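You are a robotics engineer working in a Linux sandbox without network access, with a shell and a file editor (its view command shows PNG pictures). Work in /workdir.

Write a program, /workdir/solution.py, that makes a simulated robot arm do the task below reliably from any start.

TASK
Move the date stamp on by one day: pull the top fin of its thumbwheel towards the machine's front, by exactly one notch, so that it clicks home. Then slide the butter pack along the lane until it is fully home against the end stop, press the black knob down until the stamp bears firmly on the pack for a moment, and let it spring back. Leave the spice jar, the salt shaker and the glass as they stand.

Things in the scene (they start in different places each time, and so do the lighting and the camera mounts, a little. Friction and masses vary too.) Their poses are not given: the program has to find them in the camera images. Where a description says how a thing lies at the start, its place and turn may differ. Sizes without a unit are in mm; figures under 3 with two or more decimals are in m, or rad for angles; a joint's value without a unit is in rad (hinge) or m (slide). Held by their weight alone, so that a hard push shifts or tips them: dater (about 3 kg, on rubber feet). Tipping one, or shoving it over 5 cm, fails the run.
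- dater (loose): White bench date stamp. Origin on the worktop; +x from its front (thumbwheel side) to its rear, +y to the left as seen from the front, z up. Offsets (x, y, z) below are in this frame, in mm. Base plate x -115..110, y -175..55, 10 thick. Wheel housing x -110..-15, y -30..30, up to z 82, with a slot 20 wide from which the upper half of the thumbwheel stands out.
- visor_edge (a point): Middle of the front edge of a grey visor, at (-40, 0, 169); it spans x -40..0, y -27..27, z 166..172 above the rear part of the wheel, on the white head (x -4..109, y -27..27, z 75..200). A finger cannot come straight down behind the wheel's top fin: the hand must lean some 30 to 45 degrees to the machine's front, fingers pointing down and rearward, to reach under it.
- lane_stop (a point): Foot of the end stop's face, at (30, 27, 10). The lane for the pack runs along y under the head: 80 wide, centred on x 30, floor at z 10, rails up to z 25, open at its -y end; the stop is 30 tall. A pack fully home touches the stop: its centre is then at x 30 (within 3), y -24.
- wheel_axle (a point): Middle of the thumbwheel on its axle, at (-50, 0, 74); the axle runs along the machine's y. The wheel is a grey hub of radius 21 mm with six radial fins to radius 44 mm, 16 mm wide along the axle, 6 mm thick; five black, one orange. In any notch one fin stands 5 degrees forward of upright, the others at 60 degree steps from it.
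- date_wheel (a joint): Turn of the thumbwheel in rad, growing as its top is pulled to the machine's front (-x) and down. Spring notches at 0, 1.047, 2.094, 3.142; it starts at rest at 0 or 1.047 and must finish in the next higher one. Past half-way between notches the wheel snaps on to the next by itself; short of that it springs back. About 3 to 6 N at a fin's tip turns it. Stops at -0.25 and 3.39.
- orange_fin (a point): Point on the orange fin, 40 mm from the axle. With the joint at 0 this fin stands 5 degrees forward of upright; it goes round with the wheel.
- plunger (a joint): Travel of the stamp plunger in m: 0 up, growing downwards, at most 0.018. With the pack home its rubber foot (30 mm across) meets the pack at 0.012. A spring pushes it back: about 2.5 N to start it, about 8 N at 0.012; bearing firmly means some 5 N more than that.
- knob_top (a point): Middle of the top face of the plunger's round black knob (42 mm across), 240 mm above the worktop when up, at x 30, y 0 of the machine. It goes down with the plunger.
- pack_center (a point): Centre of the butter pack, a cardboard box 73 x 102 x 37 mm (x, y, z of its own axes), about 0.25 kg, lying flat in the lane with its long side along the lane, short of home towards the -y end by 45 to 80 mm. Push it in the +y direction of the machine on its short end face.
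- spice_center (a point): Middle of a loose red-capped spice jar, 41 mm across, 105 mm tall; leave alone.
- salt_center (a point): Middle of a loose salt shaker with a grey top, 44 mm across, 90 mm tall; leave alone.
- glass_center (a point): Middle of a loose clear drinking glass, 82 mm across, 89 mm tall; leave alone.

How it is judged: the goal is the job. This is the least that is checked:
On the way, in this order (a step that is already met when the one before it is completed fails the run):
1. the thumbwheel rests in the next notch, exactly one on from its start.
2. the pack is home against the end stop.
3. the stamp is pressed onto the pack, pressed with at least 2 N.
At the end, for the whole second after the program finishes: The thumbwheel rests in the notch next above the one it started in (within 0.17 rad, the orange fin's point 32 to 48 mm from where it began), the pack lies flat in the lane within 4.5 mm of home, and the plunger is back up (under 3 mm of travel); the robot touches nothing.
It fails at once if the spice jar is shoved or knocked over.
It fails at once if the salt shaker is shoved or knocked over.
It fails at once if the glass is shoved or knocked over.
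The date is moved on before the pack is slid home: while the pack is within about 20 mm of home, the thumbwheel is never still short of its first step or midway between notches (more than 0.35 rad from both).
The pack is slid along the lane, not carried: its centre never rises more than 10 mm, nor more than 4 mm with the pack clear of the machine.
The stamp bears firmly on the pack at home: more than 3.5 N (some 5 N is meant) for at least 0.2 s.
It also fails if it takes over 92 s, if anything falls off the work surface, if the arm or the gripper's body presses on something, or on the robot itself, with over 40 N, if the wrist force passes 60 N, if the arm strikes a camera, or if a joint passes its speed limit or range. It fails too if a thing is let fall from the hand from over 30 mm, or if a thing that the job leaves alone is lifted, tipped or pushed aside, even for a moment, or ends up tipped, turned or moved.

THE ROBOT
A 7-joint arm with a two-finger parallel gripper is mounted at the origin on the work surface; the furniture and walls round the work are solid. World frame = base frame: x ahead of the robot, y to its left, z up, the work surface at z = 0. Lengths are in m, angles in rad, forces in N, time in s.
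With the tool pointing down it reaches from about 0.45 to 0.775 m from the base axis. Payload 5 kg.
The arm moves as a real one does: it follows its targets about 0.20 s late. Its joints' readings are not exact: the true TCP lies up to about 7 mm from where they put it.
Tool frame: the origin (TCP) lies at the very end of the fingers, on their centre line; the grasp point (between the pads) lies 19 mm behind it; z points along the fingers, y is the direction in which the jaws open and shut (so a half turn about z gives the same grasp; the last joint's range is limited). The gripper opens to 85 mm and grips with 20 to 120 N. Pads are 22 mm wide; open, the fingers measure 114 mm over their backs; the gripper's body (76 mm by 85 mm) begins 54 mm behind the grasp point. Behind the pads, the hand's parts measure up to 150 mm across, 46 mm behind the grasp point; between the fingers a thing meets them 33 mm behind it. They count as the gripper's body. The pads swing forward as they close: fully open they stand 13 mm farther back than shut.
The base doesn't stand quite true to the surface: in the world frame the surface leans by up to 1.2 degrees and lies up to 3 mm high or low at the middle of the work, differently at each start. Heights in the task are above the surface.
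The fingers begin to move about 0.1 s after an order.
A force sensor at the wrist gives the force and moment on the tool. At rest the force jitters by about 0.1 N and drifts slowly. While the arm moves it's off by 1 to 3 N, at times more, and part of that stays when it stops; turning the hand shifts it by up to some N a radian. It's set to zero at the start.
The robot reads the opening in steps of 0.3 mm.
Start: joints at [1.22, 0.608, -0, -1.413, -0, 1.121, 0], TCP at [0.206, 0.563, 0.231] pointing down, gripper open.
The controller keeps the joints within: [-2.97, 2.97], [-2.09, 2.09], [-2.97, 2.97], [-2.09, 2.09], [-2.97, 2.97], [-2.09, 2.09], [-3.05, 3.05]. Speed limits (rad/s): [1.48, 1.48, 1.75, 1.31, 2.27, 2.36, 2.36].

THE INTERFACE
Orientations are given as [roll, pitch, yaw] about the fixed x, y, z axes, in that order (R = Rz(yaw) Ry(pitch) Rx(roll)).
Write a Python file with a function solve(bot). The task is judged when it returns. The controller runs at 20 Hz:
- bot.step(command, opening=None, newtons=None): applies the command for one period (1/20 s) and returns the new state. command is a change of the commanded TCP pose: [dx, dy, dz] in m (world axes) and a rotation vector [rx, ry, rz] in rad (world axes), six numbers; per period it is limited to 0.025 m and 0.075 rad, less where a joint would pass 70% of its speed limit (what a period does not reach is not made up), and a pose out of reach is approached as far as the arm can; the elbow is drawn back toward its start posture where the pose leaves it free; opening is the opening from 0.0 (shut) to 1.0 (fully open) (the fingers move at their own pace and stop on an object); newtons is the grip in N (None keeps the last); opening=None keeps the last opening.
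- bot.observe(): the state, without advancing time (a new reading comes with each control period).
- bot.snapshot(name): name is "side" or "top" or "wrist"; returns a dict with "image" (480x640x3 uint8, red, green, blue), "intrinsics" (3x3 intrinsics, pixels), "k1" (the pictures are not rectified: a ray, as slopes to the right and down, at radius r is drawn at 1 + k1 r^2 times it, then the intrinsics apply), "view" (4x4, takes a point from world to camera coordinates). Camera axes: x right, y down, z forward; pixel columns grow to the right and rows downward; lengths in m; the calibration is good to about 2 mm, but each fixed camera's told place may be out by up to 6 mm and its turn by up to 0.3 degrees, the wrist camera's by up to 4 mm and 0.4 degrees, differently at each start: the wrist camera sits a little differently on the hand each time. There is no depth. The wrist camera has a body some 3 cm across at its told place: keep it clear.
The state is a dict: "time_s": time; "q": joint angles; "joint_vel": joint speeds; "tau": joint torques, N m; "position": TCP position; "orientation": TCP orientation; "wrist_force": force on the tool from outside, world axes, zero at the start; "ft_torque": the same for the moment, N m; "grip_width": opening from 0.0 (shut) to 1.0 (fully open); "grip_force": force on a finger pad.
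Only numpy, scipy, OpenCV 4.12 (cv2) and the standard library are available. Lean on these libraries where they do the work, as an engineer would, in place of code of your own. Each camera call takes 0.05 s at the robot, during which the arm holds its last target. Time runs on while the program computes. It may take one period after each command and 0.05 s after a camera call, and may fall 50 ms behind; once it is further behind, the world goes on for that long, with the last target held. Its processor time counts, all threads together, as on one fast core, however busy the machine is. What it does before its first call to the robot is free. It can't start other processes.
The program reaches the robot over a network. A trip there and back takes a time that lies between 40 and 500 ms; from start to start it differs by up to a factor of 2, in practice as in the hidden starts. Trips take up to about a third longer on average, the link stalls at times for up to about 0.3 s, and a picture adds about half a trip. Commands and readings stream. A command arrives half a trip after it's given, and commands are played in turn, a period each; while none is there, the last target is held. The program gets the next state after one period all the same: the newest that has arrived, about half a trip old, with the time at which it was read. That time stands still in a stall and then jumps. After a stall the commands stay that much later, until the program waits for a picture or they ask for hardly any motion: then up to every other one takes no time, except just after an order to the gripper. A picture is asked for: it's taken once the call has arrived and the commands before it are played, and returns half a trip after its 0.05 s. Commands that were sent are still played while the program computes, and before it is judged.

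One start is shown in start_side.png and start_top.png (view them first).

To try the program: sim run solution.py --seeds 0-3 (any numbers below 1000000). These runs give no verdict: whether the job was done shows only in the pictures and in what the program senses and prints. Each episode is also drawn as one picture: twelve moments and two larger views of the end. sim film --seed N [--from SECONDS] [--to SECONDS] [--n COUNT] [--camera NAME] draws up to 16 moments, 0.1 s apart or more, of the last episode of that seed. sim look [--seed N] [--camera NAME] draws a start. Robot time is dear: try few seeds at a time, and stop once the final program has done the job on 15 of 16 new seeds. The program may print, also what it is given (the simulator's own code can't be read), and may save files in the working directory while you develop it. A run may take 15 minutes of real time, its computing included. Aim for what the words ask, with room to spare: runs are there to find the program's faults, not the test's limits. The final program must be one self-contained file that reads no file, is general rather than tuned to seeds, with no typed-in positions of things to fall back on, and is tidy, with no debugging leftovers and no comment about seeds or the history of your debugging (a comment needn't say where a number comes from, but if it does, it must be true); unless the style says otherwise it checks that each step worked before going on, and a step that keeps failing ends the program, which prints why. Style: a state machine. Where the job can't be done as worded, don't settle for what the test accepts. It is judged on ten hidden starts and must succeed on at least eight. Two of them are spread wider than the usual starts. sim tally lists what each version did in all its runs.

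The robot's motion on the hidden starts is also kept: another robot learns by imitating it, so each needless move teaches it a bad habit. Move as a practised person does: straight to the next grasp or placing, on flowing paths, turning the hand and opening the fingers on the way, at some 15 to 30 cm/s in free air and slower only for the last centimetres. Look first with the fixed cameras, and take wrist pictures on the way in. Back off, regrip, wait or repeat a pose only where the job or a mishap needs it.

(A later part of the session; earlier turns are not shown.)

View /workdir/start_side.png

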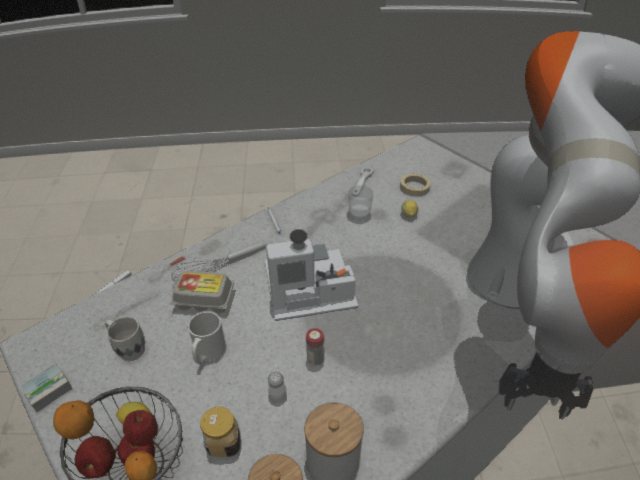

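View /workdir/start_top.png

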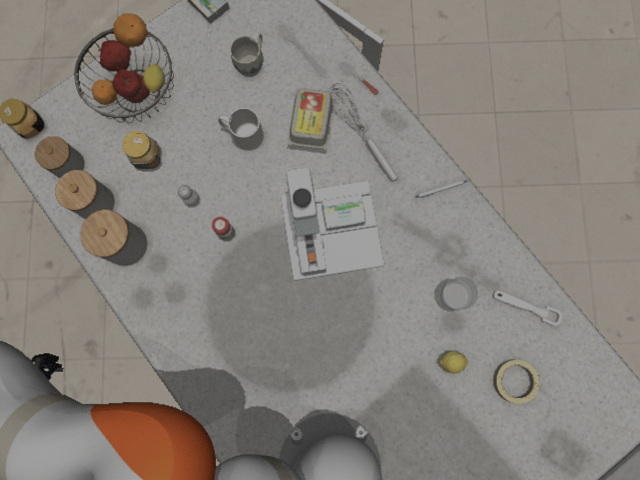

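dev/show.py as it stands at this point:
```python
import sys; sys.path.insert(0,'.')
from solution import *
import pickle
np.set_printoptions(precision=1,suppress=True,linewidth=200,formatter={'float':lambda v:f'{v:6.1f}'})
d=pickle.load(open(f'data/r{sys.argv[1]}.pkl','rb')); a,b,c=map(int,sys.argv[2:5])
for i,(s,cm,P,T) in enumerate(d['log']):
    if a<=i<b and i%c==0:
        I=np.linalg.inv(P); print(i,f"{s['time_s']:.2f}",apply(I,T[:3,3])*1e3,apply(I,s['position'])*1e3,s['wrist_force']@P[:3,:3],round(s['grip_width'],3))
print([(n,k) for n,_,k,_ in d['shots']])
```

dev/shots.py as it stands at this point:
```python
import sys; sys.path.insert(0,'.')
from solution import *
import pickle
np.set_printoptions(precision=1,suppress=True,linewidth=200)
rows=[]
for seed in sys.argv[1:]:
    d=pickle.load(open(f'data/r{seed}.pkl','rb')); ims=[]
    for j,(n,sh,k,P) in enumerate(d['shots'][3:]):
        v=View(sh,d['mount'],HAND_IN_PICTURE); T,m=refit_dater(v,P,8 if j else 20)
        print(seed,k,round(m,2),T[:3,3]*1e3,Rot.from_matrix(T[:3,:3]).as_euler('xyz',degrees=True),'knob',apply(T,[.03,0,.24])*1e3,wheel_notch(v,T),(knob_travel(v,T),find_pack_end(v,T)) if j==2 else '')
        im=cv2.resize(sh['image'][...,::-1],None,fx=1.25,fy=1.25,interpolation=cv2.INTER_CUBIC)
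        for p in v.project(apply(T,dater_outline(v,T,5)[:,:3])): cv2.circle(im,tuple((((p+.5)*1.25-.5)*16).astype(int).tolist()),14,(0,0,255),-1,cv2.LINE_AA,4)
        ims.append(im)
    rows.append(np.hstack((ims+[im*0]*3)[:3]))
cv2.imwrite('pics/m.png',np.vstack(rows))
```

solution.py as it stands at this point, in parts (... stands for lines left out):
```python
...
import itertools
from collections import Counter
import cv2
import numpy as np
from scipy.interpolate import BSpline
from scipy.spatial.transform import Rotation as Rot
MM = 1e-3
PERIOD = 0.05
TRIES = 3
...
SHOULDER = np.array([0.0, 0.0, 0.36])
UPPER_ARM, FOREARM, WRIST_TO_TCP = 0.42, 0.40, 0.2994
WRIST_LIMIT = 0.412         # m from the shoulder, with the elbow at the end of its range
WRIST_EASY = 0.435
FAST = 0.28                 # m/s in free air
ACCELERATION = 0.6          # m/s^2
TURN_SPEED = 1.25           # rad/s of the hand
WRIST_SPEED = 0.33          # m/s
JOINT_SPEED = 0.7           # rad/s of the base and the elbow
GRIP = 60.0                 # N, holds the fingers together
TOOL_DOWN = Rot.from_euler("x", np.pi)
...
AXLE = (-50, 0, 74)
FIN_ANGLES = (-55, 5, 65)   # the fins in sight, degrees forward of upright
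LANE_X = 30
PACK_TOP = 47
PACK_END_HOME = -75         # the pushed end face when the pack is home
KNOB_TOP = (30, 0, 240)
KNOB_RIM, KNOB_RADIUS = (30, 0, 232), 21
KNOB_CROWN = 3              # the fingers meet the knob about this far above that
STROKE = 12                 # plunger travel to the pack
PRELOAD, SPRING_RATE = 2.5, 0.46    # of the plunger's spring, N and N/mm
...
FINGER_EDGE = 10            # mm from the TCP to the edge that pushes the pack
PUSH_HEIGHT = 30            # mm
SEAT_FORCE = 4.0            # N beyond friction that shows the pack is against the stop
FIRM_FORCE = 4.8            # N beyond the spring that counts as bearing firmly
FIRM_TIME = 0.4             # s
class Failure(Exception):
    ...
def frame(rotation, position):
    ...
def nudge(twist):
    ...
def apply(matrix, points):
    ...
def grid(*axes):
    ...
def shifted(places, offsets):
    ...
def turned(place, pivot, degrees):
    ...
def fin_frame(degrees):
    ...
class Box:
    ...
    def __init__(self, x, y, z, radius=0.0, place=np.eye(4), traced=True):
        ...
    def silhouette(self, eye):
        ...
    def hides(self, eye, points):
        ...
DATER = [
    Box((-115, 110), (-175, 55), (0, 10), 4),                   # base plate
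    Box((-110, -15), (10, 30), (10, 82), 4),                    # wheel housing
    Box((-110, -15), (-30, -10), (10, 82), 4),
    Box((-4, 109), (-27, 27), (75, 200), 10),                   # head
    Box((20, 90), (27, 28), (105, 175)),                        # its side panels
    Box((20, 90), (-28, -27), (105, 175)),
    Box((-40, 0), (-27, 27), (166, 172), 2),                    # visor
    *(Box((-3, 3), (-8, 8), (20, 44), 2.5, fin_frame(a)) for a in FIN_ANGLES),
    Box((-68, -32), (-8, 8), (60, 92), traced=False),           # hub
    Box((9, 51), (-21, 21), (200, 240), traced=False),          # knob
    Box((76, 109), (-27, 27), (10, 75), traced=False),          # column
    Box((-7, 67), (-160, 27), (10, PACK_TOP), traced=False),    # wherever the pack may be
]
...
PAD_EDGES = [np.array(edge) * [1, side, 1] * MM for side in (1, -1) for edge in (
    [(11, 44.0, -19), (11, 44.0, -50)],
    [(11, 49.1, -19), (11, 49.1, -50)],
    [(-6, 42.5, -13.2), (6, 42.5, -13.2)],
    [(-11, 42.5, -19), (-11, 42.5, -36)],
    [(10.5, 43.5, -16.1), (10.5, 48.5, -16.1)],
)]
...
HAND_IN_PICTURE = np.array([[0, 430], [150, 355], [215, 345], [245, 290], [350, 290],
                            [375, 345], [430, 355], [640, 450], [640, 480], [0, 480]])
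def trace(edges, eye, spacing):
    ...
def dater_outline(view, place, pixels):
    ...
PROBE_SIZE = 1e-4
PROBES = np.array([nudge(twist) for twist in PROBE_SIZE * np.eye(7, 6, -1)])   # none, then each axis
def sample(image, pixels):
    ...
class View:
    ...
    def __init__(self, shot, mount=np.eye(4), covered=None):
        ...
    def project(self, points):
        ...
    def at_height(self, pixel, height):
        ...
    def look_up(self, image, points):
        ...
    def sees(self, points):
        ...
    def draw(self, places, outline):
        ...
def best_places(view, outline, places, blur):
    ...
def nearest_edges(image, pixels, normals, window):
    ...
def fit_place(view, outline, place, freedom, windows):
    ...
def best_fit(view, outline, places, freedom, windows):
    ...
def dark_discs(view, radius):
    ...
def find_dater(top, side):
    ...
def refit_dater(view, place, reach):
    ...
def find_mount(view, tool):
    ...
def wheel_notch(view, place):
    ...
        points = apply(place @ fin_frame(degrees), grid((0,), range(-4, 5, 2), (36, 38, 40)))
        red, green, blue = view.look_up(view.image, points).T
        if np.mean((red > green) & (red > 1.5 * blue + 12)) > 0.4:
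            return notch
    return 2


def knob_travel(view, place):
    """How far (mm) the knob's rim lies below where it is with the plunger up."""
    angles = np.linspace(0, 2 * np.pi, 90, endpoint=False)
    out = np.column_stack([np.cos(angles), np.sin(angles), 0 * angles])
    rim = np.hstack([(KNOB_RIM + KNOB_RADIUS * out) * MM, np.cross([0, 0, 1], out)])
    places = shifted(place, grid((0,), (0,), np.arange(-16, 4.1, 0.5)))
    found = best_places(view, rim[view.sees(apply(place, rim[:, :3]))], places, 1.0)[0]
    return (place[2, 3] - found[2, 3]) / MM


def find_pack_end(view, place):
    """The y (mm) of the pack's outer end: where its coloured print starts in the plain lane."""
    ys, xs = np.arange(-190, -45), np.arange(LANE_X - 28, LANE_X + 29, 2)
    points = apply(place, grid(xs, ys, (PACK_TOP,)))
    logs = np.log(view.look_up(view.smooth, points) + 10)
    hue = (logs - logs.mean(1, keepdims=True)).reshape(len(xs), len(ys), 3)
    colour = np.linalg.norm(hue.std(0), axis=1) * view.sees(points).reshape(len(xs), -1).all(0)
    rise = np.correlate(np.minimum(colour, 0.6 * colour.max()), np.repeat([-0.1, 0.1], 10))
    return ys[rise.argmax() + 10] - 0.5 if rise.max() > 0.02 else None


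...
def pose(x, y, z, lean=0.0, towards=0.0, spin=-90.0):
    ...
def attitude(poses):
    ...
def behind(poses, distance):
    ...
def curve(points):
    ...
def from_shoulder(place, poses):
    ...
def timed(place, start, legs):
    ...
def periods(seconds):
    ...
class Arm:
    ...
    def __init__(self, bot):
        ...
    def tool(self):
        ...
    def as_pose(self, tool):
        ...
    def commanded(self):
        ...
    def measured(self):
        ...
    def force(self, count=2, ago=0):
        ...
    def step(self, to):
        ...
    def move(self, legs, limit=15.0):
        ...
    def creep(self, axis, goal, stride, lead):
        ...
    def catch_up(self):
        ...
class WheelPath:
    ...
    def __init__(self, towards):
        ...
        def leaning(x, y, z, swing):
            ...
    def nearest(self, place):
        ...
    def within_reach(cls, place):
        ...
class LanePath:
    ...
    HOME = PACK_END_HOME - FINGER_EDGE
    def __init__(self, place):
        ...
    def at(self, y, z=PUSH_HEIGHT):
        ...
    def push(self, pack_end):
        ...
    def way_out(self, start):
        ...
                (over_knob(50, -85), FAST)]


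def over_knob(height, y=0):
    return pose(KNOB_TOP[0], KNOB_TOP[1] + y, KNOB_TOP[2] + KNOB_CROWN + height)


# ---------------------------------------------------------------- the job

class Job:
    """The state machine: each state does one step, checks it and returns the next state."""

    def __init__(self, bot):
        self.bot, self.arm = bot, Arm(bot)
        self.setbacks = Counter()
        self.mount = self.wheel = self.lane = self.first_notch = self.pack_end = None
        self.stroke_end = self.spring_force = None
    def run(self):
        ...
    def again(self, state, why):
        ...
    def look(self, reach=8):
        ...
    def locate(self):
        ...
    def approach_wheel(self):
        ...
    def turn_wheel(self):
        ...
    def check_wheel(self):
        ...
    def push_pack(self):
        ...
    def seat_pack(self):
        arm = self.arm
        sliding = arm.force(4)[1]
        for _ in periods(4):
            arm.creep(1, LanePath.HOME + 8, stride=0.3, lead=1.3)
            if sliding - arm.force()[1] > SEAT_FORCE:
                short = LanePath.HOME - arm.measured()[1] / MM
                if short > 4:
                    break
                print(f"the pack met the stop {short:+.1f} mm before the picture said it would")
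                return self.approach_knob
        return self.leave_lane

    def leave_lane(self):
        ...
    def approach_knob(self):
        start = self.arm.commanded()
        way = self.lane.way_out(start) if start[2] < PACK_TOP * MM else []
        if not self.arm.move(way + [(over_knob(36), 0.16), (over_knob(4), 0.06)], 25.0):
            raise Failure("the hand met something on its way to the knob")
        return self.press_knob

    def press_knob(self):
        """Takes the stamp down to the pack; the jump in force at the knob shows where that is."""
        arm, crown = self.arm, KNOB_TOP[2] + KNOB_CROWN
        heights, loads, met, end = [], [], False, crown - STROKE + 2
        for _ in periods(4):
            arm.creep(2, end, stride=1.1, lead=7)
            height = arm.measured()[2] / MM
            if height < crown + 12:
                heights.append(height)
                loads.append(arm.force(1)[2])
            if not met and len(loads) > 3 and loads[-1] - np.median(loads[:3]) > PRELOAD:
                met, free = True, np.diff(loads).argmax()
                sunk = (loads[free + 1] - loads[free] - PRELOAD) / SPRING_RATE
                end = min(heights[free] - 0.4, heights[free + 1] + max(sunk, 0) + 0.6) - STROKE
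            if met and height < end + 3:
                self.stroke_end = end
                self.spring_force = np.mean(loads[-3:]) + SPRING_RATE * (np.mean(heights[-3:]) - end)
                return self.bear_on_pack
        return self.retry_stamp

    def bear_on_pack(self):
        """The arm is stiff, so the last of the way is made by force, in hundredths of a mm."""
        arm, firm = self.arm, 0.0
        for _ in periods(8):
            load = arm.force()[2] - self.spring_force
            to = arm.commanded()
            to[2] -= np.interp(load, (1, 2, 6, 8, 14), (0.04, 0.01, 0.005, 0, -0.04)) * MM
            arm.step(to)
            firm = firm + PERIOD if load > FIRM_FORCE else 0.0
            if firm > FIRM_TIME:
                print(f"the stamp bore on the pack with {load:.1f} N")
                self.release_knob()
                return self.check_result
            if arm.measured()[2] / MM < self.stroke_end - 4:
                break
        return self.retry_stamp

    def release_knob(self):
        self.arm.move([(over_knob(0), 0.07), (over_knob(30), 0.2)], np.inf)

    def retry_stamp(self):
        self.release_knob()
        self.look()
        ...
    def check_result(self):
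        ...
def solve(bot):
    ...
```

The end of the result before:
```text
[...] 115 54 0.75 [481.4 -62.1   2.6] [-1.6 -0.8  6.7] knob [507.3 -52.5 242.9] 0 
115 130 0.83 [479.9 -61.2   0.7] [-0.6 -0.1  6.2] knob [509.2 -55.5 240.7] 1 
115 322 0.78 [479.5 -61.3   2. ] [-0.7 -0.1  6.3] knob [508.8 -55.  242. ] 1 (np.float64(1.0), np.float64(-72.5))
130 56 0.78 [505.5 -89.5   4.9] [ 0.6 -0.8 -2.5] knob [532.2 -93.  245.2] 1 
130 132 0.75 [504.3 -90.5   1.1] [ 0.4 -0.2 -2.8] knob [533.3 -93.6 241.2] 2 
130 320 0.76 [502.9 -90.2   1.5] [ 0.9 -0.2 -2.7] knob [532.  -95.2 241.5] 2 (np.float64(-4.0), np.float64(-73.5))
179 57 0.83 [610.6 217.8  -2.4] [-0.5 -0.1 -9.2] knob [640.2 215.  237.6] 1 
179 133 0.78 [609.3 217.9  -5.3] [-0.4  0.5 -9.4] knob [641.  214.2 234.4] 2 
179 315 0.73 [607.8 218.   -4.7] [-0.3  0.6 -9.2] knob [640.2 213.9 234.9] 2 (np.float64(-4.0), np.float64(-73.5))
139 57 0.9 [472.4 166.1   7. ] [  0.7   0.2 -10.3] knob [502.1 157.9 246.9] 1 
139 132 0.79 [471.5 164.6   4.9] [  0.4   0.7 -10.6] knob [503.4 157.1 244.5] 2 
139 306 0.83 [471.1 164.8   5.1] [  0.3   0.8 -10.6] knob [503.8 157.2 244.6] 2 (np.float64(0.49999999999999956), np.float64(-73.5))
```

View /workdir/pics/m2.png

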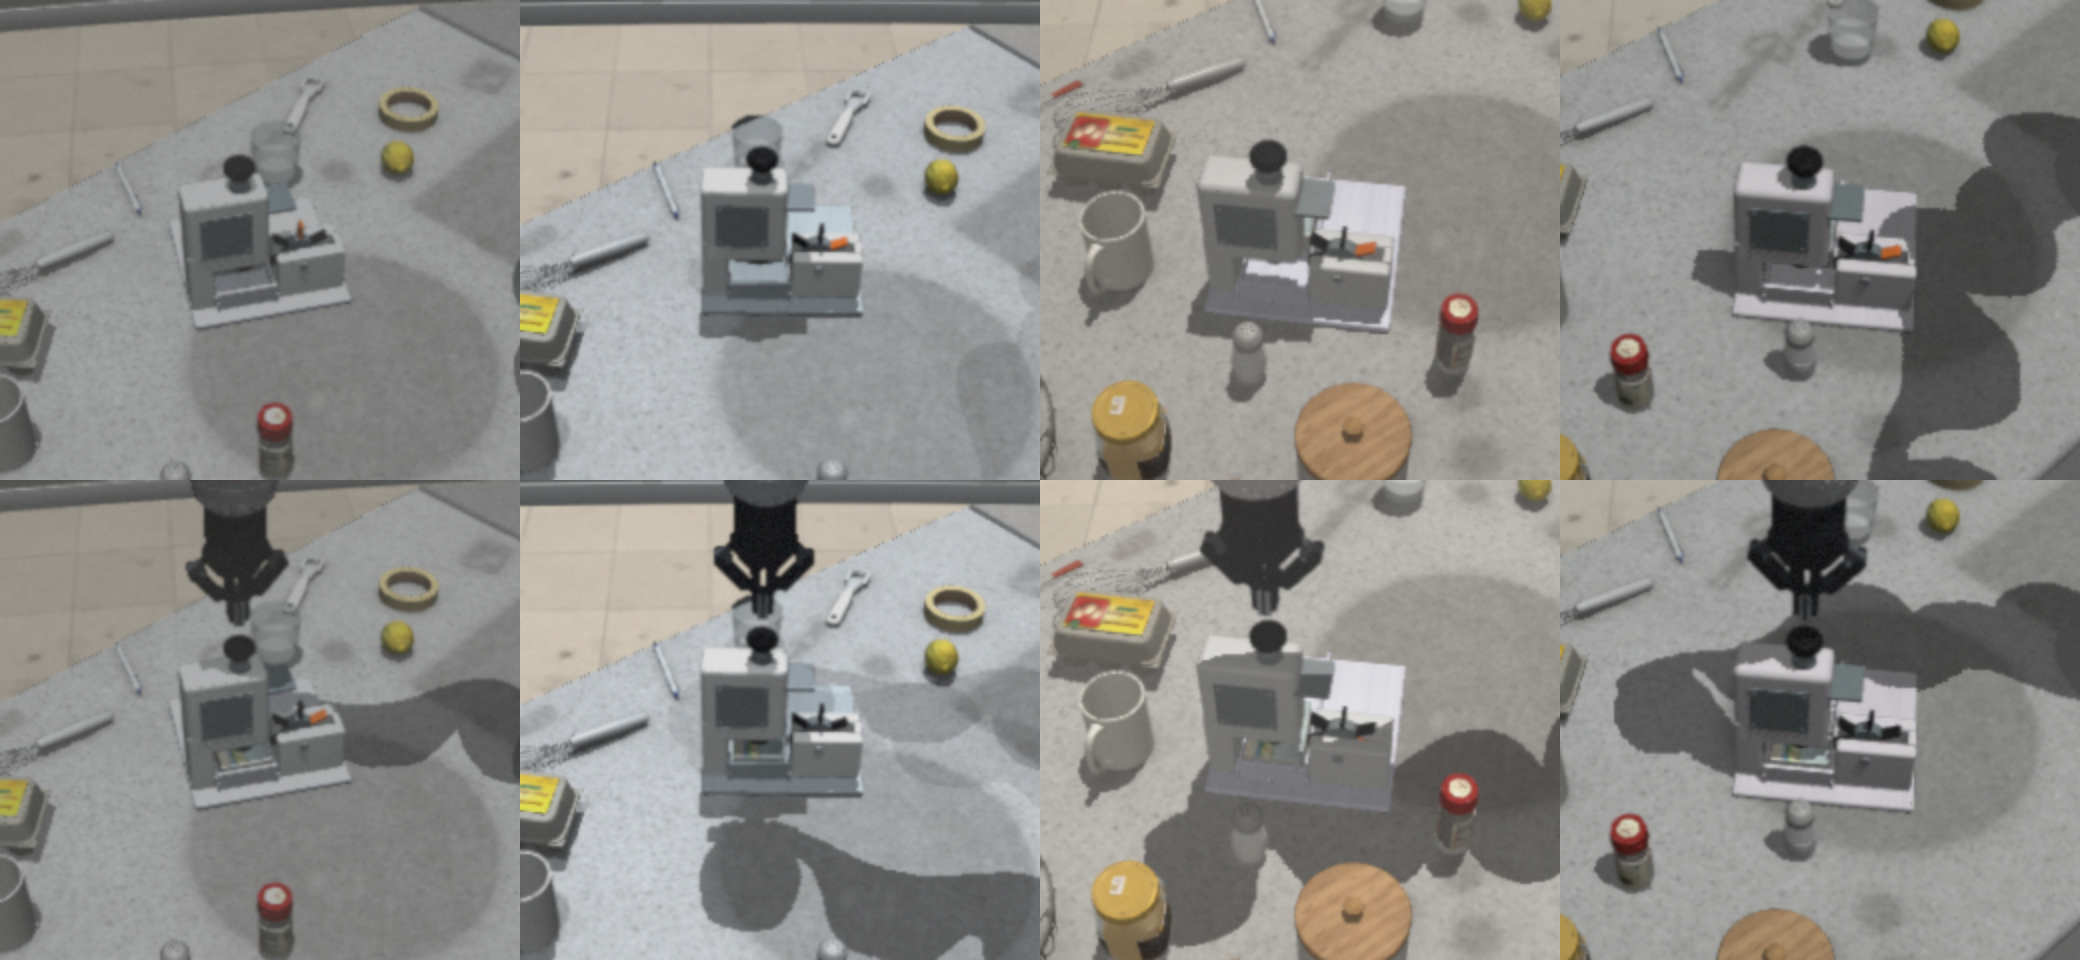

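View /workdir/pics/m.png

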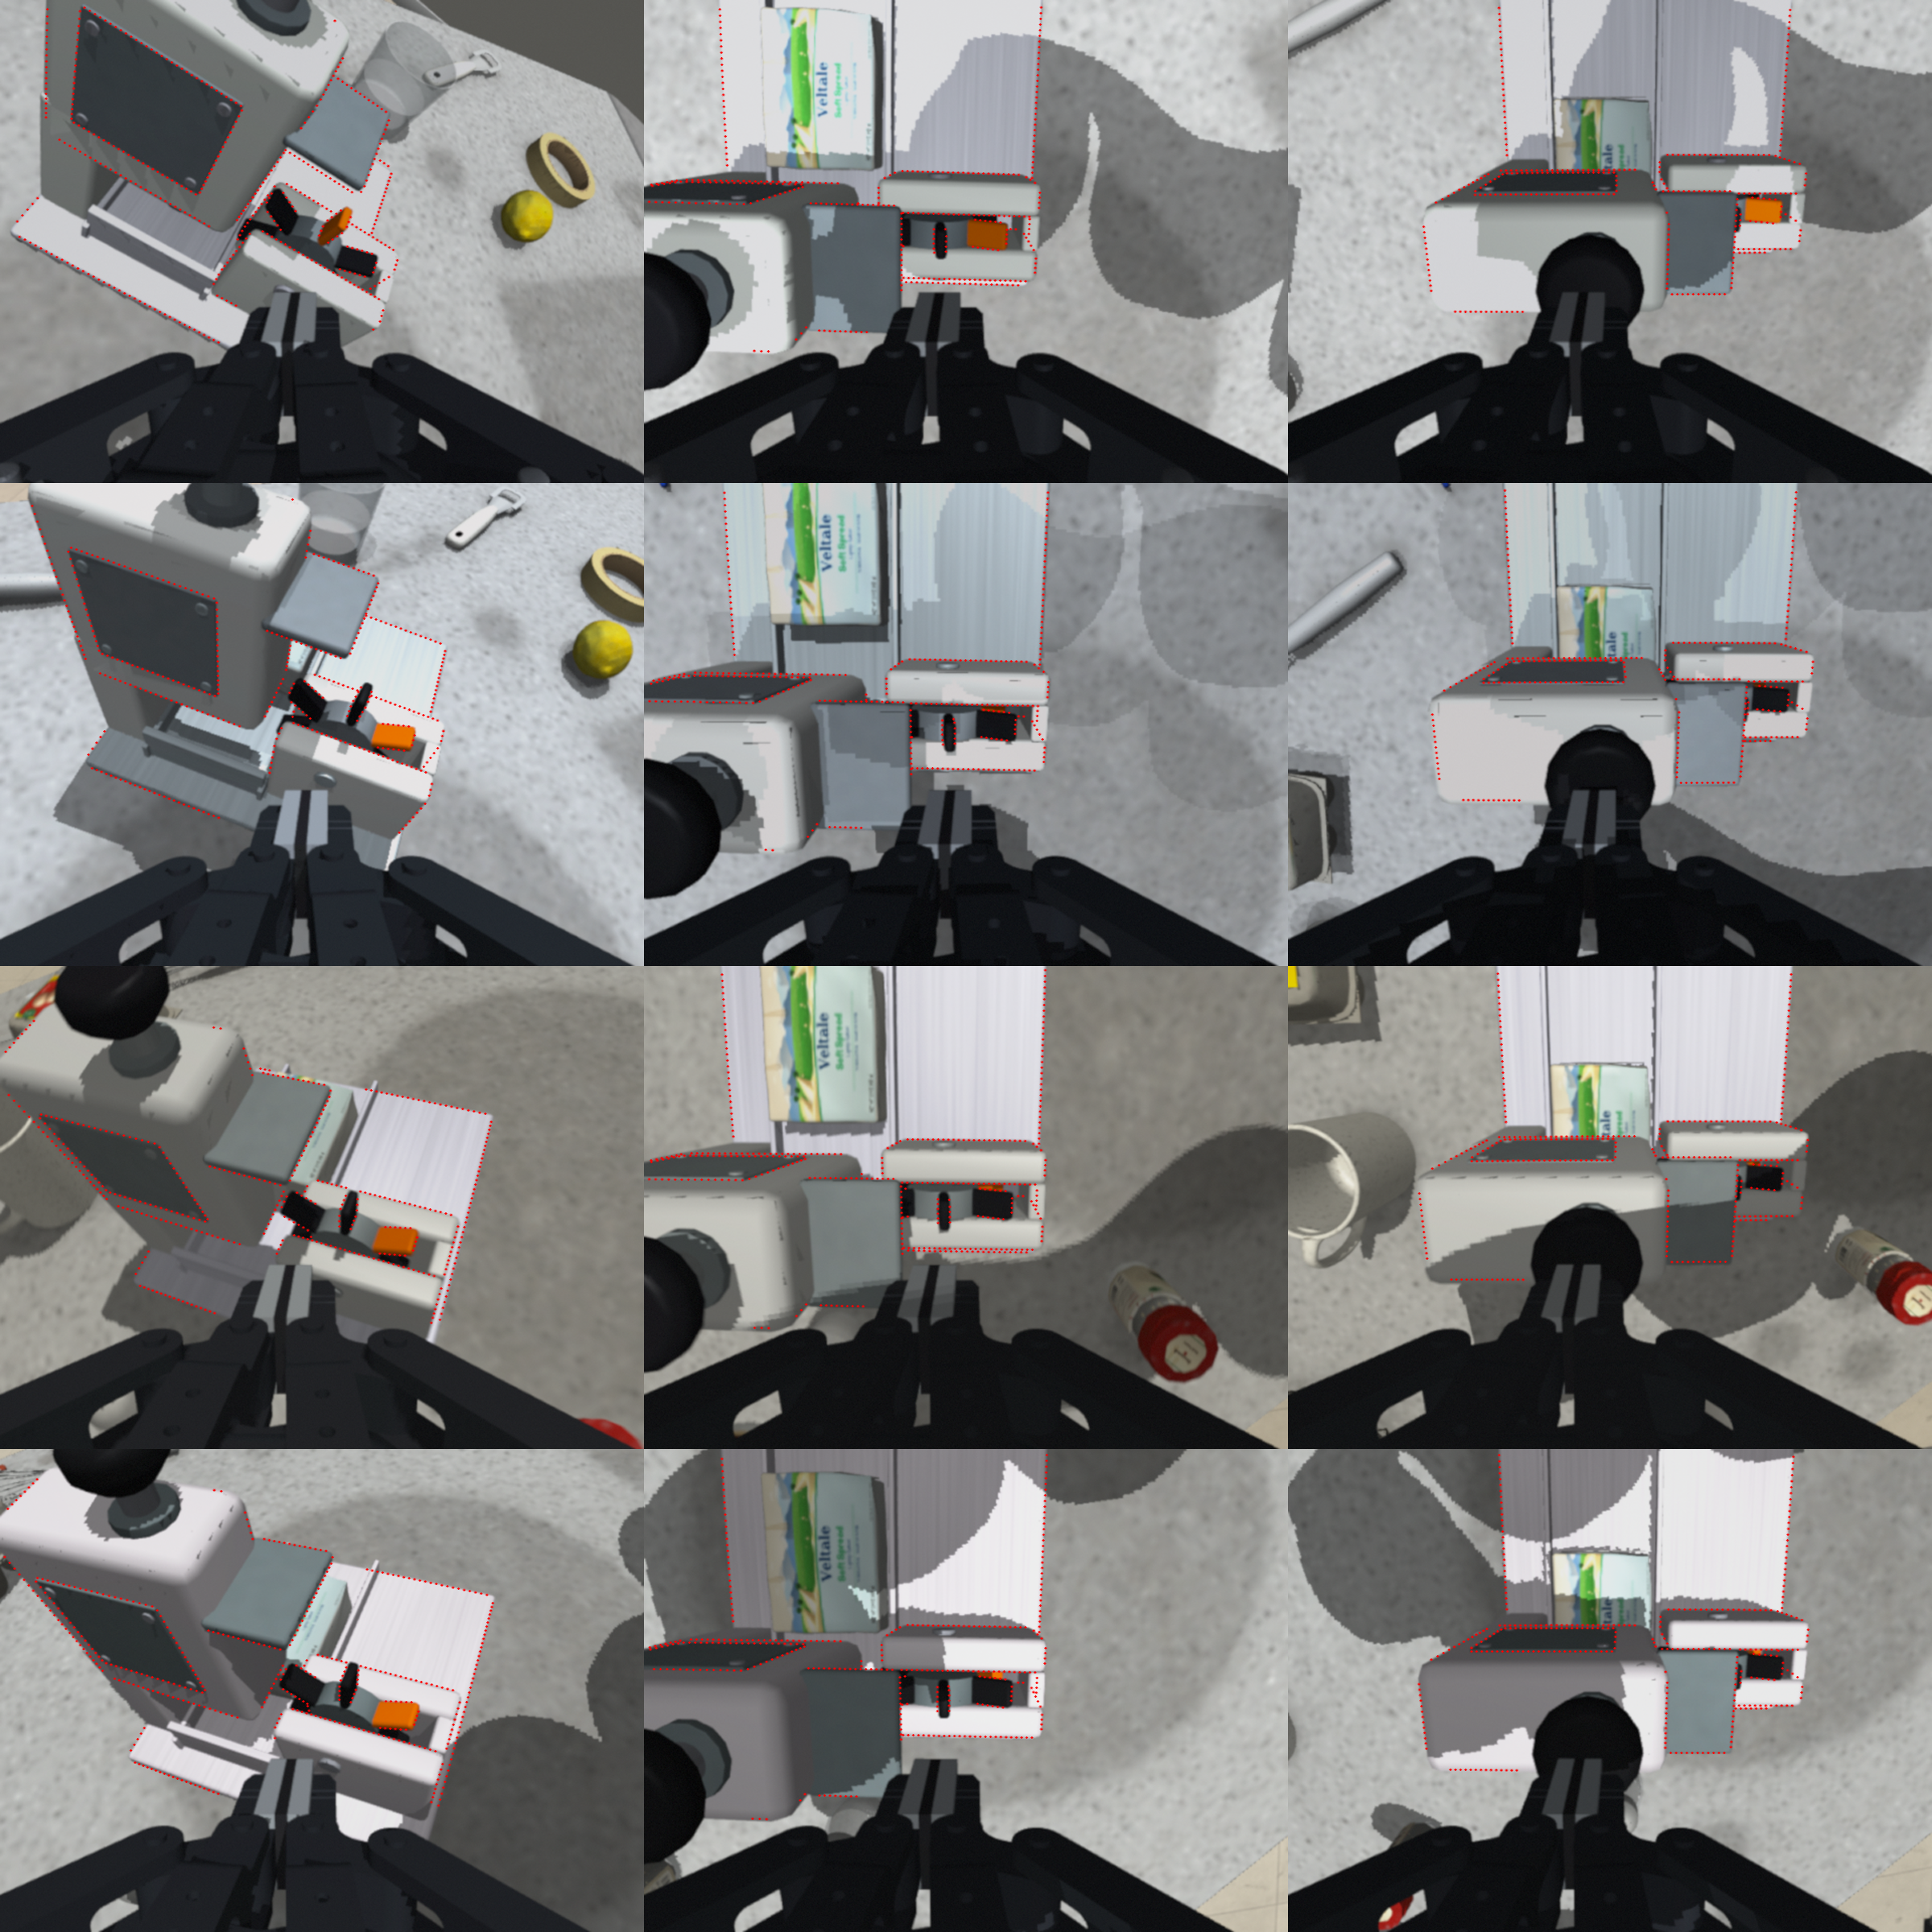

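```bash
cd /workdir; python3 dev/show.py 115 268 318 1; python3 dev/show.py 139 252 302 1; python3 dev/show.py 179 185 225 1
```

```text
268 15.07 [  30.0    0.0  244.8] [  30.0   -0.4  248.6] [   1.7    0.3   -0.1] 0.0
269 15.09 [  30.0    0.0  243.7] [  30.0   -0.3  248.3] [   1.6    0.3   -0.3] 0.0
270 15.20 [  30.0    0.0  242.6] [  30.0   -0.1  247.4] [   1.8    0.2    0.4] 0.0
271 15.25 [  30.0    0.0  241.5] [  30.0   -0.1  247.2] [   1.8    0.2    0.4] 0.0
272 15.29 [  30.0    0.0  240.4] [  30.0   -0.0  246.9] [   1.7   -0.2    0.4] 0.0
273 15.35 [  30.0    0.0  240.2] [  30.0   -0.0  246.2] [   1.8    0.2    0.3] 0.0
274 15.41 [  30.0    0.0  239.9] [  30.0   -0.0  245.4] [   1.6    0.3    0.3] 0.0
275 15.46 [  30.0    0.0  239.2] [  30.0   -0.0  244.5] [   1.8    0.4    0.3] 0.0
276 15.48 [  30.0    0.0  238.4] [  30.0   -0.0  244.1] [   1.9    0.2    0.1] 0.0
277 15.52 [  30.0    0.0  237.5] [  30.0   -0.0  243.4] [   1.7    0.2    0.1] 0.0
278 15.58 [  30.0    0.0  237.1] [  30.0   -0.0  242.2] [   1.6    0.5    0.3] 0.0
279 15.65 [  30.0    0.0  236.4] [  30.0   -0.0  241.3] [   1.2    0.7    3.1] 0.0
280 15.70 [  30.0    0.0  235.3] [  30.0   -0.0  240.7] [   1.3    0.4    3.4] 0.0
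281 15.74 [  30.0    0.0  234.3] [  30.0   -0.0  240.2] [   0.9    0.4    3.4] 0.0
282 15.81 [  30.0    0.0  233.7] [  30.0    0.0  239.2] [   0.7    0.6    3.9] 0.0
283 15.85 [  30.0    0.0  233.2] [  30.0    0.0  238.7] [   0.7    0.4    4.3] 0.0
284 15.90 [  30.0    0.0  232.2] [  30.0    0.0  238.0] [   1.1    0.6    4.8] 0.0
285 15.96 [  30.0    0.0  231.7] [  30.0    0.0  237.2] [   0.6    0.8    4.9] 0.0
286 15.99 [  30.0    0.0  231.0] [  30.0    0.0  236.6] [   0.6    0.9    5.1] 0.0
287 16.06 [  30.0    0.0  230.2] [  30.0    0.0  235.6] [   0.5    0.8    5.4] 0.0
288 16.10 [  30.0    0.0  229.8] [  30.0    0.0  234.9] [   0.4    1.0    5.8] 0.0
289 16.12 [  30.0    0.0  229.8] [  30.0    0.0  234.6] [   0.1    0.7    6.1] 0.0
290 16.20 [  30.0    0.0  229.8] [  30.0    0.0  233.5] [  -0.1    1.1    6.6] 0.0
291 16.26 [  30.0    0.0  229.8] [  30.0    0.0  232.7] [  -0.1    1.1    6.7] 0.0
292 16.31 [  30.0    0.0  229.8] [  30.0    0.0  232.0] [  -0.1    1.2    7.2] 0.0
293 16.36 [  30.0    0.0  229.8] [  30.0    0.0  231.3] [   0.2    1.1    7.1] 0.0
294 16.40 [  30.0    0.0  229.7] [  30.0    0.0  230.9] [  -0.0    1.2    7.5] 0.0
295 16.46 [  30.0    0.0  229.7] [  30.0    0.0  230.6] [   0.2    1.3    7.7] 0.0
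296 16.51 [  30.0    0.0  229.7] [  30.0    0.0  230.4] [  -0.2    1.1    7.8] 0.0
297 16.56 [  30.0    0.0  229.6] [  30.0    0.0  230.2] [  -0.4    1.2    9.3] 0.0
298 16.61 [  30.0    0.0  229.6] [  30.1    0.0  230.2] [  -0.8    1.4   12.0] 0.0
299 16.66 [  30.0    0.0  229.5] [  30.1    0.0  230.2] [  -1.2    1.7   13.6] 0.0
300 16.69 [  30.0    0.0  229.5] [  30.1    0.0  230.2] [  -1.5    1.5   14.3] 0.0
301 16.74 [  30.0    0.0  229.5] [  30.1    0.0  230.1] [  -1.5    1.6   15.5] 0.0
302 16.80 [  30.0    0.0  229.5] [  30.1    0.0  230.1] [  -1.9    1.7   16.9] 0.0
303 16.86 [  30.0    0.0  229.5] [  30.1    0.0  230.1] [  -2.1    2.0   17.9] 0.0
304 16.90 [  30.0    0.0  229.5] [  30.1    0.0  230.1] [  -2.3    2.0   18.5] 0.0
305 16.96 [  30.0    0.0  229.5] [  30.1    0.0  230.1] [  -2.6    2.0   19.2] 0.0
306 17.01 [  30.0    0.0  229.5] [  30.1    0.0  230.1] [  -2.5    1.9   19.9] 0.0
307 17.05 [  30.0    0.0  229.6] [  30.1    0.0  230.1] [  -2.7    2.1   20.0] 0.0
308 17.08 [  30.0    0.0  229.6] [  30.1    0.0  230.1] [  -2.8    1.7   20.2] 0.0
309 17.16 [  30.0    0.0  229.6] [  30.1    0.0  230.1] [  -2.6    2.0   20.3] 0.0
310 17.52 [  30.0    0.0  229.6] [  30.1    0.0  230.1] [  -2.8    1.9   18.2] 0.0
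311 17.58 [  30.0    0.0  230.4] [  30.1    0.0  230.1] [  -2.6    1.8   18.3] 0.0
312 17.62 [  30.0    0.0  232.5] [  30.1    0.0  230.1] [  -2.7    2.0   18.2] 0.0
313 17.68 [  30.0    0.0  236.0] [  30.1    0.0  230.1] [  -2.9    1.9   18.2] 0.0
314 17.74 [  30.0    0.0  239.9] [  30.1    0.0  230.1] [  -2.5    1.9   17.1] 0.0
315 17.79 [  30.0    0.0  244.2] [  30.1    0.0  230.2] [  -0.9    1.4    9.2] 0.0
316 17.84 [  30.0    0.0  249.2] [  30.0    0.0  230.7] [  -0.1    0.9    6.9] 0.0
317 17.89 [  30.0    0.0  255.0] [  30.0    0.0  232.0] [   0.3    0.8    6.2] 0.0
[('top', 0), ('side', 0), ('wrist', 0), ('wrist', 54), ('wrist', 130), ('wrist', 322)]
252 14.24 [  30.0   -0.0  245.5] [  30.0   -0.6  248.8] [   1.0   -1.9   -0.2] 0.0
253 14.28 [  30.0   -0.0  244.4] [  30.0   -0.4  248.2] [   1.0   -1.6    0.0] 0.0
254 14.33 [  30.0   -0.0  243.3] [  30.0   -0.2  247.7] [   1.1   -1.6   -0.2] 0.0
255 14.39 [  30.0   -0.0  242.2] [  30.0   -0.1  247.2] [   0.5   -1.8   -0.1] 0.0
256 14.45 [  30.0   -0.0  241.1] [  30.0   -0.1  246.5] [   1.0   -1.9   -0.1] 0.0
257 14.48 [  30.0   -0.0  240.2] [  30.0   -0.0  245.9] [   1.1   -1.7    0.2] 0.0
258 14.54 [  30.0   -0.0  239.5] [  30.0   -0.0  244.9] [   1.1   -1.9    0.1] 0.0
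259 14.59 [  30.0   -0.0  238.9] [  30.0   -0.0  244.0] [   0.7   -1.7    0.1] 0.0
260 14.64 [  30.0   -0.0  237.9] [  30.0   -0.0  243.0] [   0.9   -1.9   -0.2] 0.0
261 14.69 [  30.0   -0.0  237.0] [  30.0   -0.0  242.0] [   0.6   -1.9    0.1] 0.0
262 14.74 [  30.0   -0.0  236.0] [  30.0    0.0  241.2] [   0.7   -2.2    2.6] 0.0
263 14.79 [  30.0   -0.0  235.0] [  30.0    0.0  240.4] [   0.4   -2.1    3.3] 0.0
264 14.85 [  30.0   -0.0  234.2] [  30.0    0.0  239.4] [   0.4   -2.1    3.6] 0.0
265 14.90 [  30.0   -0.0  233.4] [  30.0    0.0  238.5] [   0.3   -2.0    3.9] 0.0
266 14.94 [  30.0   -0.0  232.4] [  30.0    0.0  237.8] [   0.2   -2.0    4.3] 0.0
267 14.99 [  30.0   -0.0  231.5] [  30.0    0.0  236.9] [  -0.0   -2.2    4.5] 0.0
268 15.04 [  30.0   -0.0  230.8] [  30.1    0.0  236.0] [   0.2   -2.0    5.0] 0.0
269 15.10 [  30.0   -0.0  229.9] [  30.1    0.0  235.0] [   0.2   -2.0    5.8] 0.0
270 15.13 [  30.0   -0.0  229.6] [  30.1    0.0  234.4] [   0.0   -2.2    6.1] 0.0
271 15.19 [  30.0   -0.0  229.6] [  30.1    0.0  233.4] [  -0.0   -2.4    6.5] 0.0
272 15.24 [  30.0   -0.0  229.6] [  30.1    0.0  232.5] [  -0.1   -2.4    7.0] 0.0
273 15.29 [  30.0   -0.0  229.6] [  30.1    0.0  231.7] [  -0.1   -2.4    6.8] 0.0
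274 15.34 [  30.0   -0.0  229.6] [  30.1    0.0  231.1] [   0.2   -2.1    6.9] 0.0
275 15.40 [  30.0   -0.0  229.5] [  30.1    0.0  230.6] [  -0.2   -2.3    7.3] 0.0
276 15.43 [  30.0   -0.0  229.5] [  30.1    0.0  230.4] [  -0.1   -2.5    7.4] 0.0
277 15.49 [  30.0   -0.0  229.4] [  30.1    0.0  230.1] [  -0.1   -2.4    7.8] 0.0
278 15.54 [  30.0   -0.0  229.4] [  30.1    0.0  230.0] [  -0.1   -2.2    7.6] 0.0
279 15.56 [  30.0   -0.0  229.4] [  30.1    0.0  230.0] [  -0.3   -2.3    7.8] 0.0
280 15.56 [  30.0   -0.0  229.3] [  30.1    0.0  230.0] [  -0.3   -2.3    7.8] 0.0
281 15.56 [  30.0   -0.0  229.3] [  30.1    0.0  230.0] [  -0.3   -2.3    7.8] 0.0
282 15.74 [  30.0   -0.0  229.2] [  30.1    0.1  229.8] [  -1.2   -2.9   12.6] 0.0
283 15.78 [  30.0   -0.0  229.2] [  30.1    0.1  229.8] [  -1.1   -2.9   13.3] 0.0
284 15.83 [  30.0   -0.0  229.2] [  30.1    0.1  229.8] [  -1.3   -3.1   14.3] 0.0
285 15.89 [  30.0   -0.0  229.2] [  30.1    0.1  229.8] [  -1.6   -3.2   15.3] 0.0
286 15.94 [  30.0   -0.0  229.2] [  30.1    0.1  229.8] [  -1.9   -3.1   16.5] 0.0
287 15.99 [  30.0   -0.0  229.2] [  30.2    0.1  229.8] [  -1.9   -3.1   17.3] 0.0
288 16.03 [  30.0   -0.0  229.2] [  30.2    0.1  229.8] [  -2.2   -3.3   17.9] 0.0
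289 16.07 [  30.0   -0.0  229.2] [  30.2    0.1  229.8] [  -2.2   -3.2   18.1] 0.0
290 16.12 [  30.0   -0.0  229.2] [  30.2    0.1  229.8] [  -2.3   -3.5   18.5] 0.0
291 16.20 [  30.0   -0.0  229.2] [  30.2    0.1  229.8] [  -2.4   -3.1   18.9] 0.0
292 16.23 [  30.0   -0.0  229.2] [  30.2    0.1  229.8] [  -2.2   -3.4   19.1] 0.0
293 16.23 [  30.0   -0.0  229.2] [  30.2    0.1  229.8] [  -2.2   -3.4   19.1] 0.0
294 16.23 [  30.0   -0.0  229.2] [  30.2    0.1  229.8] [  -2.2   -3.4   19.1] 0.0
295 16.39 [  30.0   -0.0  230.0] [  30.2    0.1  229.8] [  -2.3   -3.6   18.8] 0.0
296 16.44 [  30.0   -0.0  232.2] [  30.2    0.1  229.8] [  -2.4   -3.4   18.7] 0.0
297 16.49 [  30.0   -0.0  235.7] [  30.2    0.1  229.8] [  -2.3   -3.6   18.7] 0.0
298 16.53 [  30.0   -0.0  239.6] [  30.2    0.1  229.8] [  -2.3   -3.5   18.4] 0.0
299 16.59 [  30.0   -0.0  244.0] [  30.1    0.1  229.9] [  -1.5   -3.4   11.8] 0.0
300 16.64 [  30.0   -0.0  249.0] [  30.1    0.0  230.2] [  -0.2   -2.7    6.7] 0.0
301 16.69 [  30.0   -0.0  254.8] [  30.0    0.0  231.4] [  -0.1   -2.8    6.3] 0.0
[('top', 0), ('side', 0), ('wrist', 0), ('wrist', 57), ('wrist', 132), ('wrist', 306)]
185 10.79 [  30.0  -98.7   30.0] [  30.0 -122.1   30.0] [   0.8   -2.0   -0.4] 0.0
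186 10.86 [  30.0  -95.6   30.0] [  30.0 -117.5   29.9] [   0.3   -1.7   -0.7] 0.0
187 10.93 [  30.0  -92.5   30.0] [  30.0 -113.0   29.9] [   0.2   -1.6    0.0] 0.0
188 10.97 [  30.0  -89.5   30.0] [  30.0 -110.2   29.9] [   0.5   -1.4   -0.2] 0.0
189 11.02 [  30.0  -87.5   30.0] [  30.0 -106.9   29.9] [   0.5   -1.8   -0.2] 0.0
190 11.07 [  30.0  -86.5   30.0] [  30.0 -103.1   29.9] [   0.6   -1.7   -0.9] 0.0
191 11.12 [  30.0  -86.5   30.0] [  30.0 -100.4   29.9] [   0.4   -1.8   -1.0] 0.0
192 11.18 [  30.0  -86.5   30.0] [  30.0  -96.8   29.9] [   0.8   -1.7   -0.3] 0.0
193 11.22 [  30.0  -86.5   30.0] [  30.0  -94.4   29.9] [   0.9   -1.5   -0.9] 0.0
194 11.27 [  30.0  -86.5   30.0] [  30.0  -91.9   29.9] [   0.2   -1.3   -1.0] 0.0
195 11.30 [  30.0  -86.5   30.0] [  30.0  -90.5   30.0] [   0.5   -1.5   -0.5] 0.0
196 11.37 [  30.0  -86.5   30.0] [  30.0  -88.7   30.0] [   0.3   -1.2   -0.4] 0.0
197 11.42 [  30.0  -86.5   30.0] [  30.0  -87.9   30.0] [   0.1   -1.4   -0.5] 0.0
198 11.45 [  30.0  -86.5   30.0] [  30.0  -87.5   30.0] [   0.4   -1.6   -0.2] 0.0
199 11.53 [  30.0  -86.5   30.0] [  30.0  -87.0   30.0] [   0.3   -1.8   -0.5] 0.0
200 11.57 [  30.0  -86.2   30.0] [  30.0  -86.9   30.0] [   0.3   -1.8   -0.5] 0.0
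201 11.60 [  30.0  -85.9   30.0] [  30.0  -86.8   30.0] [   0.4   -1.8   -0.5] 0.0
202 11.67 [  30.0  -85.6   30.0] [  30.0  -86.7   30.0] [   0.2   -1.9   -0.7] 0.0
203 11.71 [  30.0  -85.5   30.0] [  30.0  -86.6   30.0] [   0.3   -1.8   -0.4] 0.0
204 11.78 [  30.0  -85.4   30.0] [  30.0  -86.5   30.0] [   0.1   -1.7   -0.5] 0.0
205 11.82 [  30.0  -85.3   30.0] [  30.0  -86.4   30.0] [   0.3   -1.5   -0.6] 0.0
206 11.87 [  30.0  -85.2   30.0] [  30.0  -86.2   30.0] [   0.6   -2.0   -0.7] 0.0
207 11.92 [  30.0  -85.1   30.0] [  30.0  -86.1   30.0] [   0.8   -3.4   -0.8] 0.0
208 11.97 [  30.0  -84.9   30.0] [  30.1  -86.0   30.0] [   1.3   -4.2   -0.7] -0.0
209 12.01 [  30.0  -84.8   30.0] [  30.1  -85.9   30.0] [   1.5   -5.2   -0.6] -0.0
210 12.07 [  30.0  -84.7   30.0] [  30.1  -85.9   29.9] [   1.6   -6.1   -0.6] -0.0
211 12.12 [  30.0  -84.6   30.0] [  30.1  -85.8   29.9] [   1.2   -7.0   -0.2] -0.0
212 12.17 [  30.0  -85.3   30.0] [  30.1  -85.8   29.9] [   1.0   -7.9   -0.1] -0.0
213 12.18 [  30.0  -87.5   30.2] [  30.1  -85.8   29.9] [   1.1   -8.3   -0.0] -0.0
214 12.23 [  30.0  -90.9   31.2] [  30.1  -85.7   29.9] [   1.0   -9.4    0.4] -0.0
215 12.32 [  30.0  -94.6   34.4] [  30.2  -85.6   29.9] [   0.8  -11.1    1.1] -0.0
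216 12.37 [  30.0  -96.5   40.3] [  30.2  -85.7   29.9] [   0.9   -9.5    0.6] -0.0
217 12.42 [  30.0  -96.6   47.9] [  30.1  -86.0   30.0] [   1.6   -4.3   -1.2] -0.0
218 12.45 [  30.0  -96.6   56.8] [  30.0  -86.4   30.1] [   0.3   -0.4   -0.6] 0.0
219 12.53 [  30.0  -96.6   66.7] [  29.9  -88.8   31.3] [   0.2   -1.1   -1.3] 0.0
220 12.55 [  30.0  -96.6   77.6] [  29.9  -89.9   32.2] [   0.1   -1.5   -1.5] 0.0
221 12.62 [  30.0  -96.5   89.4] [  29.9  -92.7   36.4] [  -0.2   -1.6   -1.6] 0.0
222 12.68 [  30.0  -96.2  101.8] [  29.9  -94.3   42.4] [   0.5   -1.6   -1.3] 0.0
223 12.72 [  30.0  -95.7  114.6] [  30.0  -95.1   47.9] [   0.2   -1.2   -0.9] 0.0
224 12.77 [  30.0  -95.1  127.7] [  30.0  -95.6   55.7] [   0.2   -1.0   -1.3] 0.0
[('top', 0), ('side', 0), ('wrist', 0), ('wrist', 57), ('wrist', 133), ('wrist', 315)]
```

```bash
cd /workdir; python3 - <<'E'
s=open('solution.py').read()
def cut(a,b,new):
    global s
    i=s.index(a); j=s.index(b,i); s=s[:i]+new+s[j:]
cut('def knob_travel','def find_pack_end','''def knob_travel(view, place):
    """How far (mm) the black knob's rim lies below where it is with the plunger up."""
    angles = np.linspace(0, 2 * np.pi, 90, endpoint=False)
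    outwards = np.column_stack([np.cos(angles), np.sin(angles), 0 * angles])

    def contrast(travel):
        inside, outside = (apply(place, (KNOB_RIM + (KNOB_RADIUS + margin) * outwards
                                         - (0, 0, travel)) * MM) for margin in (-0.7, 0.7))
        step = np.log((view.look_up(view.smooth, outside) + 10)
                      / (view.look_up(view.smooth, inside) + 10))
        return step[view.sees(outside)].mean()

    return max(np.arange(-4, 16, 0.5), key=contrast)


''')
cut('    def press_knob','    def release_knob','''    def press_knob(self):
        """Takes the stamp down to the pack, one stroke below where the fingers meet the knob."""
        arm, crown = self.arm, KNOB_TOP[2] + KNOB_CROWN
        readings, top = [], None
        for _ in periods(4):
            arm.creep(2, crown - STROKE + 2 if top is None else top - STROKE, stride=1.1, lead=7)
            height, load = arm.measured()[2] / MM, arm.force(1)[2]
            if height < crown + 12:
                readings.append((height, load))
            if top is None:
                top = touch_height(readings)
            elif height < top - STROKE + 0.9 or load > readings[0][1] + 12:
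                self.stroke_end = top - STROKE
                self.spring_force = np.median([force + SPRING_RATE * (z - self.stroke_end)
                                               for z, force in readings if z < top - 1])
                return self.bear_on_pack
        return self.retry_stamp

    def bear_on_pack(self):
        """The arm is stiff, so the last of the way is made by force, in hundredths of a mm."""
        arm, firm = self.arm, 0.0
        for _ in periods(8):
            load = arm.force()[2] - self.spring_force
            to = arm.commanded()
            to[2] -= np.interp(load, (1, 2, 5.5, 7, 13), (0.03, 0.01, 0.005, 0, -0.04)) * MM
            arm.step(to)
            firm = firm + PERIOD if load > FIRM_FORCE else 0.0
            if firm > FIRM_TIME:
                print(f"the stamp bore on the pack with {load:.1f} N")
                self.release_knob()
                return self.check_result
            if arm.measured()[2] / MM < self.stroke_end - 4:
                break
        return self.retry_stamp

''')
s=s.replace('''

# ---------------------------------------------------------------- the job
''','''

def touch_height(readings):
    """Where the plunger's preload was met, from (height, force) readings; None before that."""
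    if len(readings) < 4:
        return None
    heights, loads = np.transpose(readings)
    if loads[-1] - np.median(loads[:3]) < PRELOAD:
        return None
    last_free = np.diff(loads).argmax()
    sunk = max(loads[last_free + 1] - loads[last_free] - PRELOAD, 0) / SPRING_RATE
    return min(heights[last_free] - 0.4, heights[last_free + 1] + sunk + 0.6)


# ---------------------------------------------------------------- the job
''')
s=s.replace('''print(f"the pack met the stop {short:+.1f} mm before the picture said it would")''','''print(f"the pack is against the stop, {-short:+.1f} mm from where it was expected")''')
open('solution.py','w').write(s)
E
export OMP_NUM_THREADS=1 OPENBLAS_NUM_THREADS=1; python3 dev/shots.py 0 4 5 6 115 130 179 139 | grep np.float
cat solution.py dev/wrap.py - > dev/faults.py <<'E'
_n=Counter()
_tw,_sp,_bp=Job.turn_wheel,Job.seat_pack,Job.bear_on_pack
def turn_wheel(self):
    _n['w']+=1; keep=self.wheel.pull
    if _n['w']==1: self.wheel.pull=[(p+[0,.016,0,0,0,0],v) for p,v in keep[:-1]]+keep[-1:]
    r=_tw(self); self.wheel.pull=keep; return r
def seat_pack(self):
    _n['p']+=1; return self.leave_lane if _n['p']==1 else _sp(self)
def bear_on_pack(self):
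    _n['b']+=1; return self.retry_stamp if _n['b']==1 else _bp(self)
Job.turn_wheel,Job.seat_pack,Job.bear_on_pack=turn_wheel,seat_pack,bear_on_pack
E
sim run dev/faults.py --seeds 151; mv data/k_*.pkl data/f151.pkl
```

```text
0 311 0.78 [564.3 137.9   6.8] [  0.4  -0.6 -11.6] knob [591.1 130.6 247. ] 2 (np.float64(1.5), np.float64(-72.5))
4 322 0.75 [605.   48.4   3. ] [ 0.1  0.4 -9.9] knob [636.1  42.7 242.8] 2 (np.float64(-4.0), np.float64(-73.5))
5 358 0.71 [483.   84.7   1. ] [ 0.9  0.1 -6. ] knob [512.9  77.9 240.9] 1 (np.float64(0.5), np.float64(-73.5))
6 324 0.78 [543.2   7.9   2.7] [ 0.   0.5 -3.5] knob [575.    5.9 242.4] 2 (np.float64(0.0), np.float64(-73.5))
115 322 0.78 [479.5 -61.3   2. ] [-0.7 -0.1  6.3] knob [508.8 -55.  242. ] 1 (np.float64(1.0), np.float64(-72.5))
130 320 0.76 [502.9 -90.2   1.5] [ 0.9 -0.2 -2.7] knob [532.  -95.2 241.5] 2 (np.float64(-4.0), np.float64(-73.5))
179 315 0.73 [607.8 218.   -4.7] [-0.3  0.6 -9.2] knob [640.2 213.9 234.9] 2 (np.float64(-4.0), np.float64(-73.5))
139 306 0.83 [471.1 164.8   5.1] [  0.3   0.8 -10.6] knob [503.8 157.2 244.6] 2 (np.float64(0.5), np.float64(-73.5))
seed 151: ran (32.66 s, 0.22 s of it while the program computed)
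  peaks (forces smoothed over 0.04 s; joint_speed as a share of its limit): {'wrist_N': 15.39, 'joint_speed': 0.54}
  printed:
    the wheel sprang back; trying again
    the wheel went from notch 0 to notch 1
    the pack did not come home; trying again
    the pack is against the stop, -0.9 mm from where it was expected
    the stamp did not bear on the pack; trying again
    the stamp bore on the pack with 6.6 N
    done: pack's end at y -72.5 mm, knob 1.0 mm down
    key 23432
seed 151 drawn, picture: /workdir/pics/film_27_151.png
1 run
```

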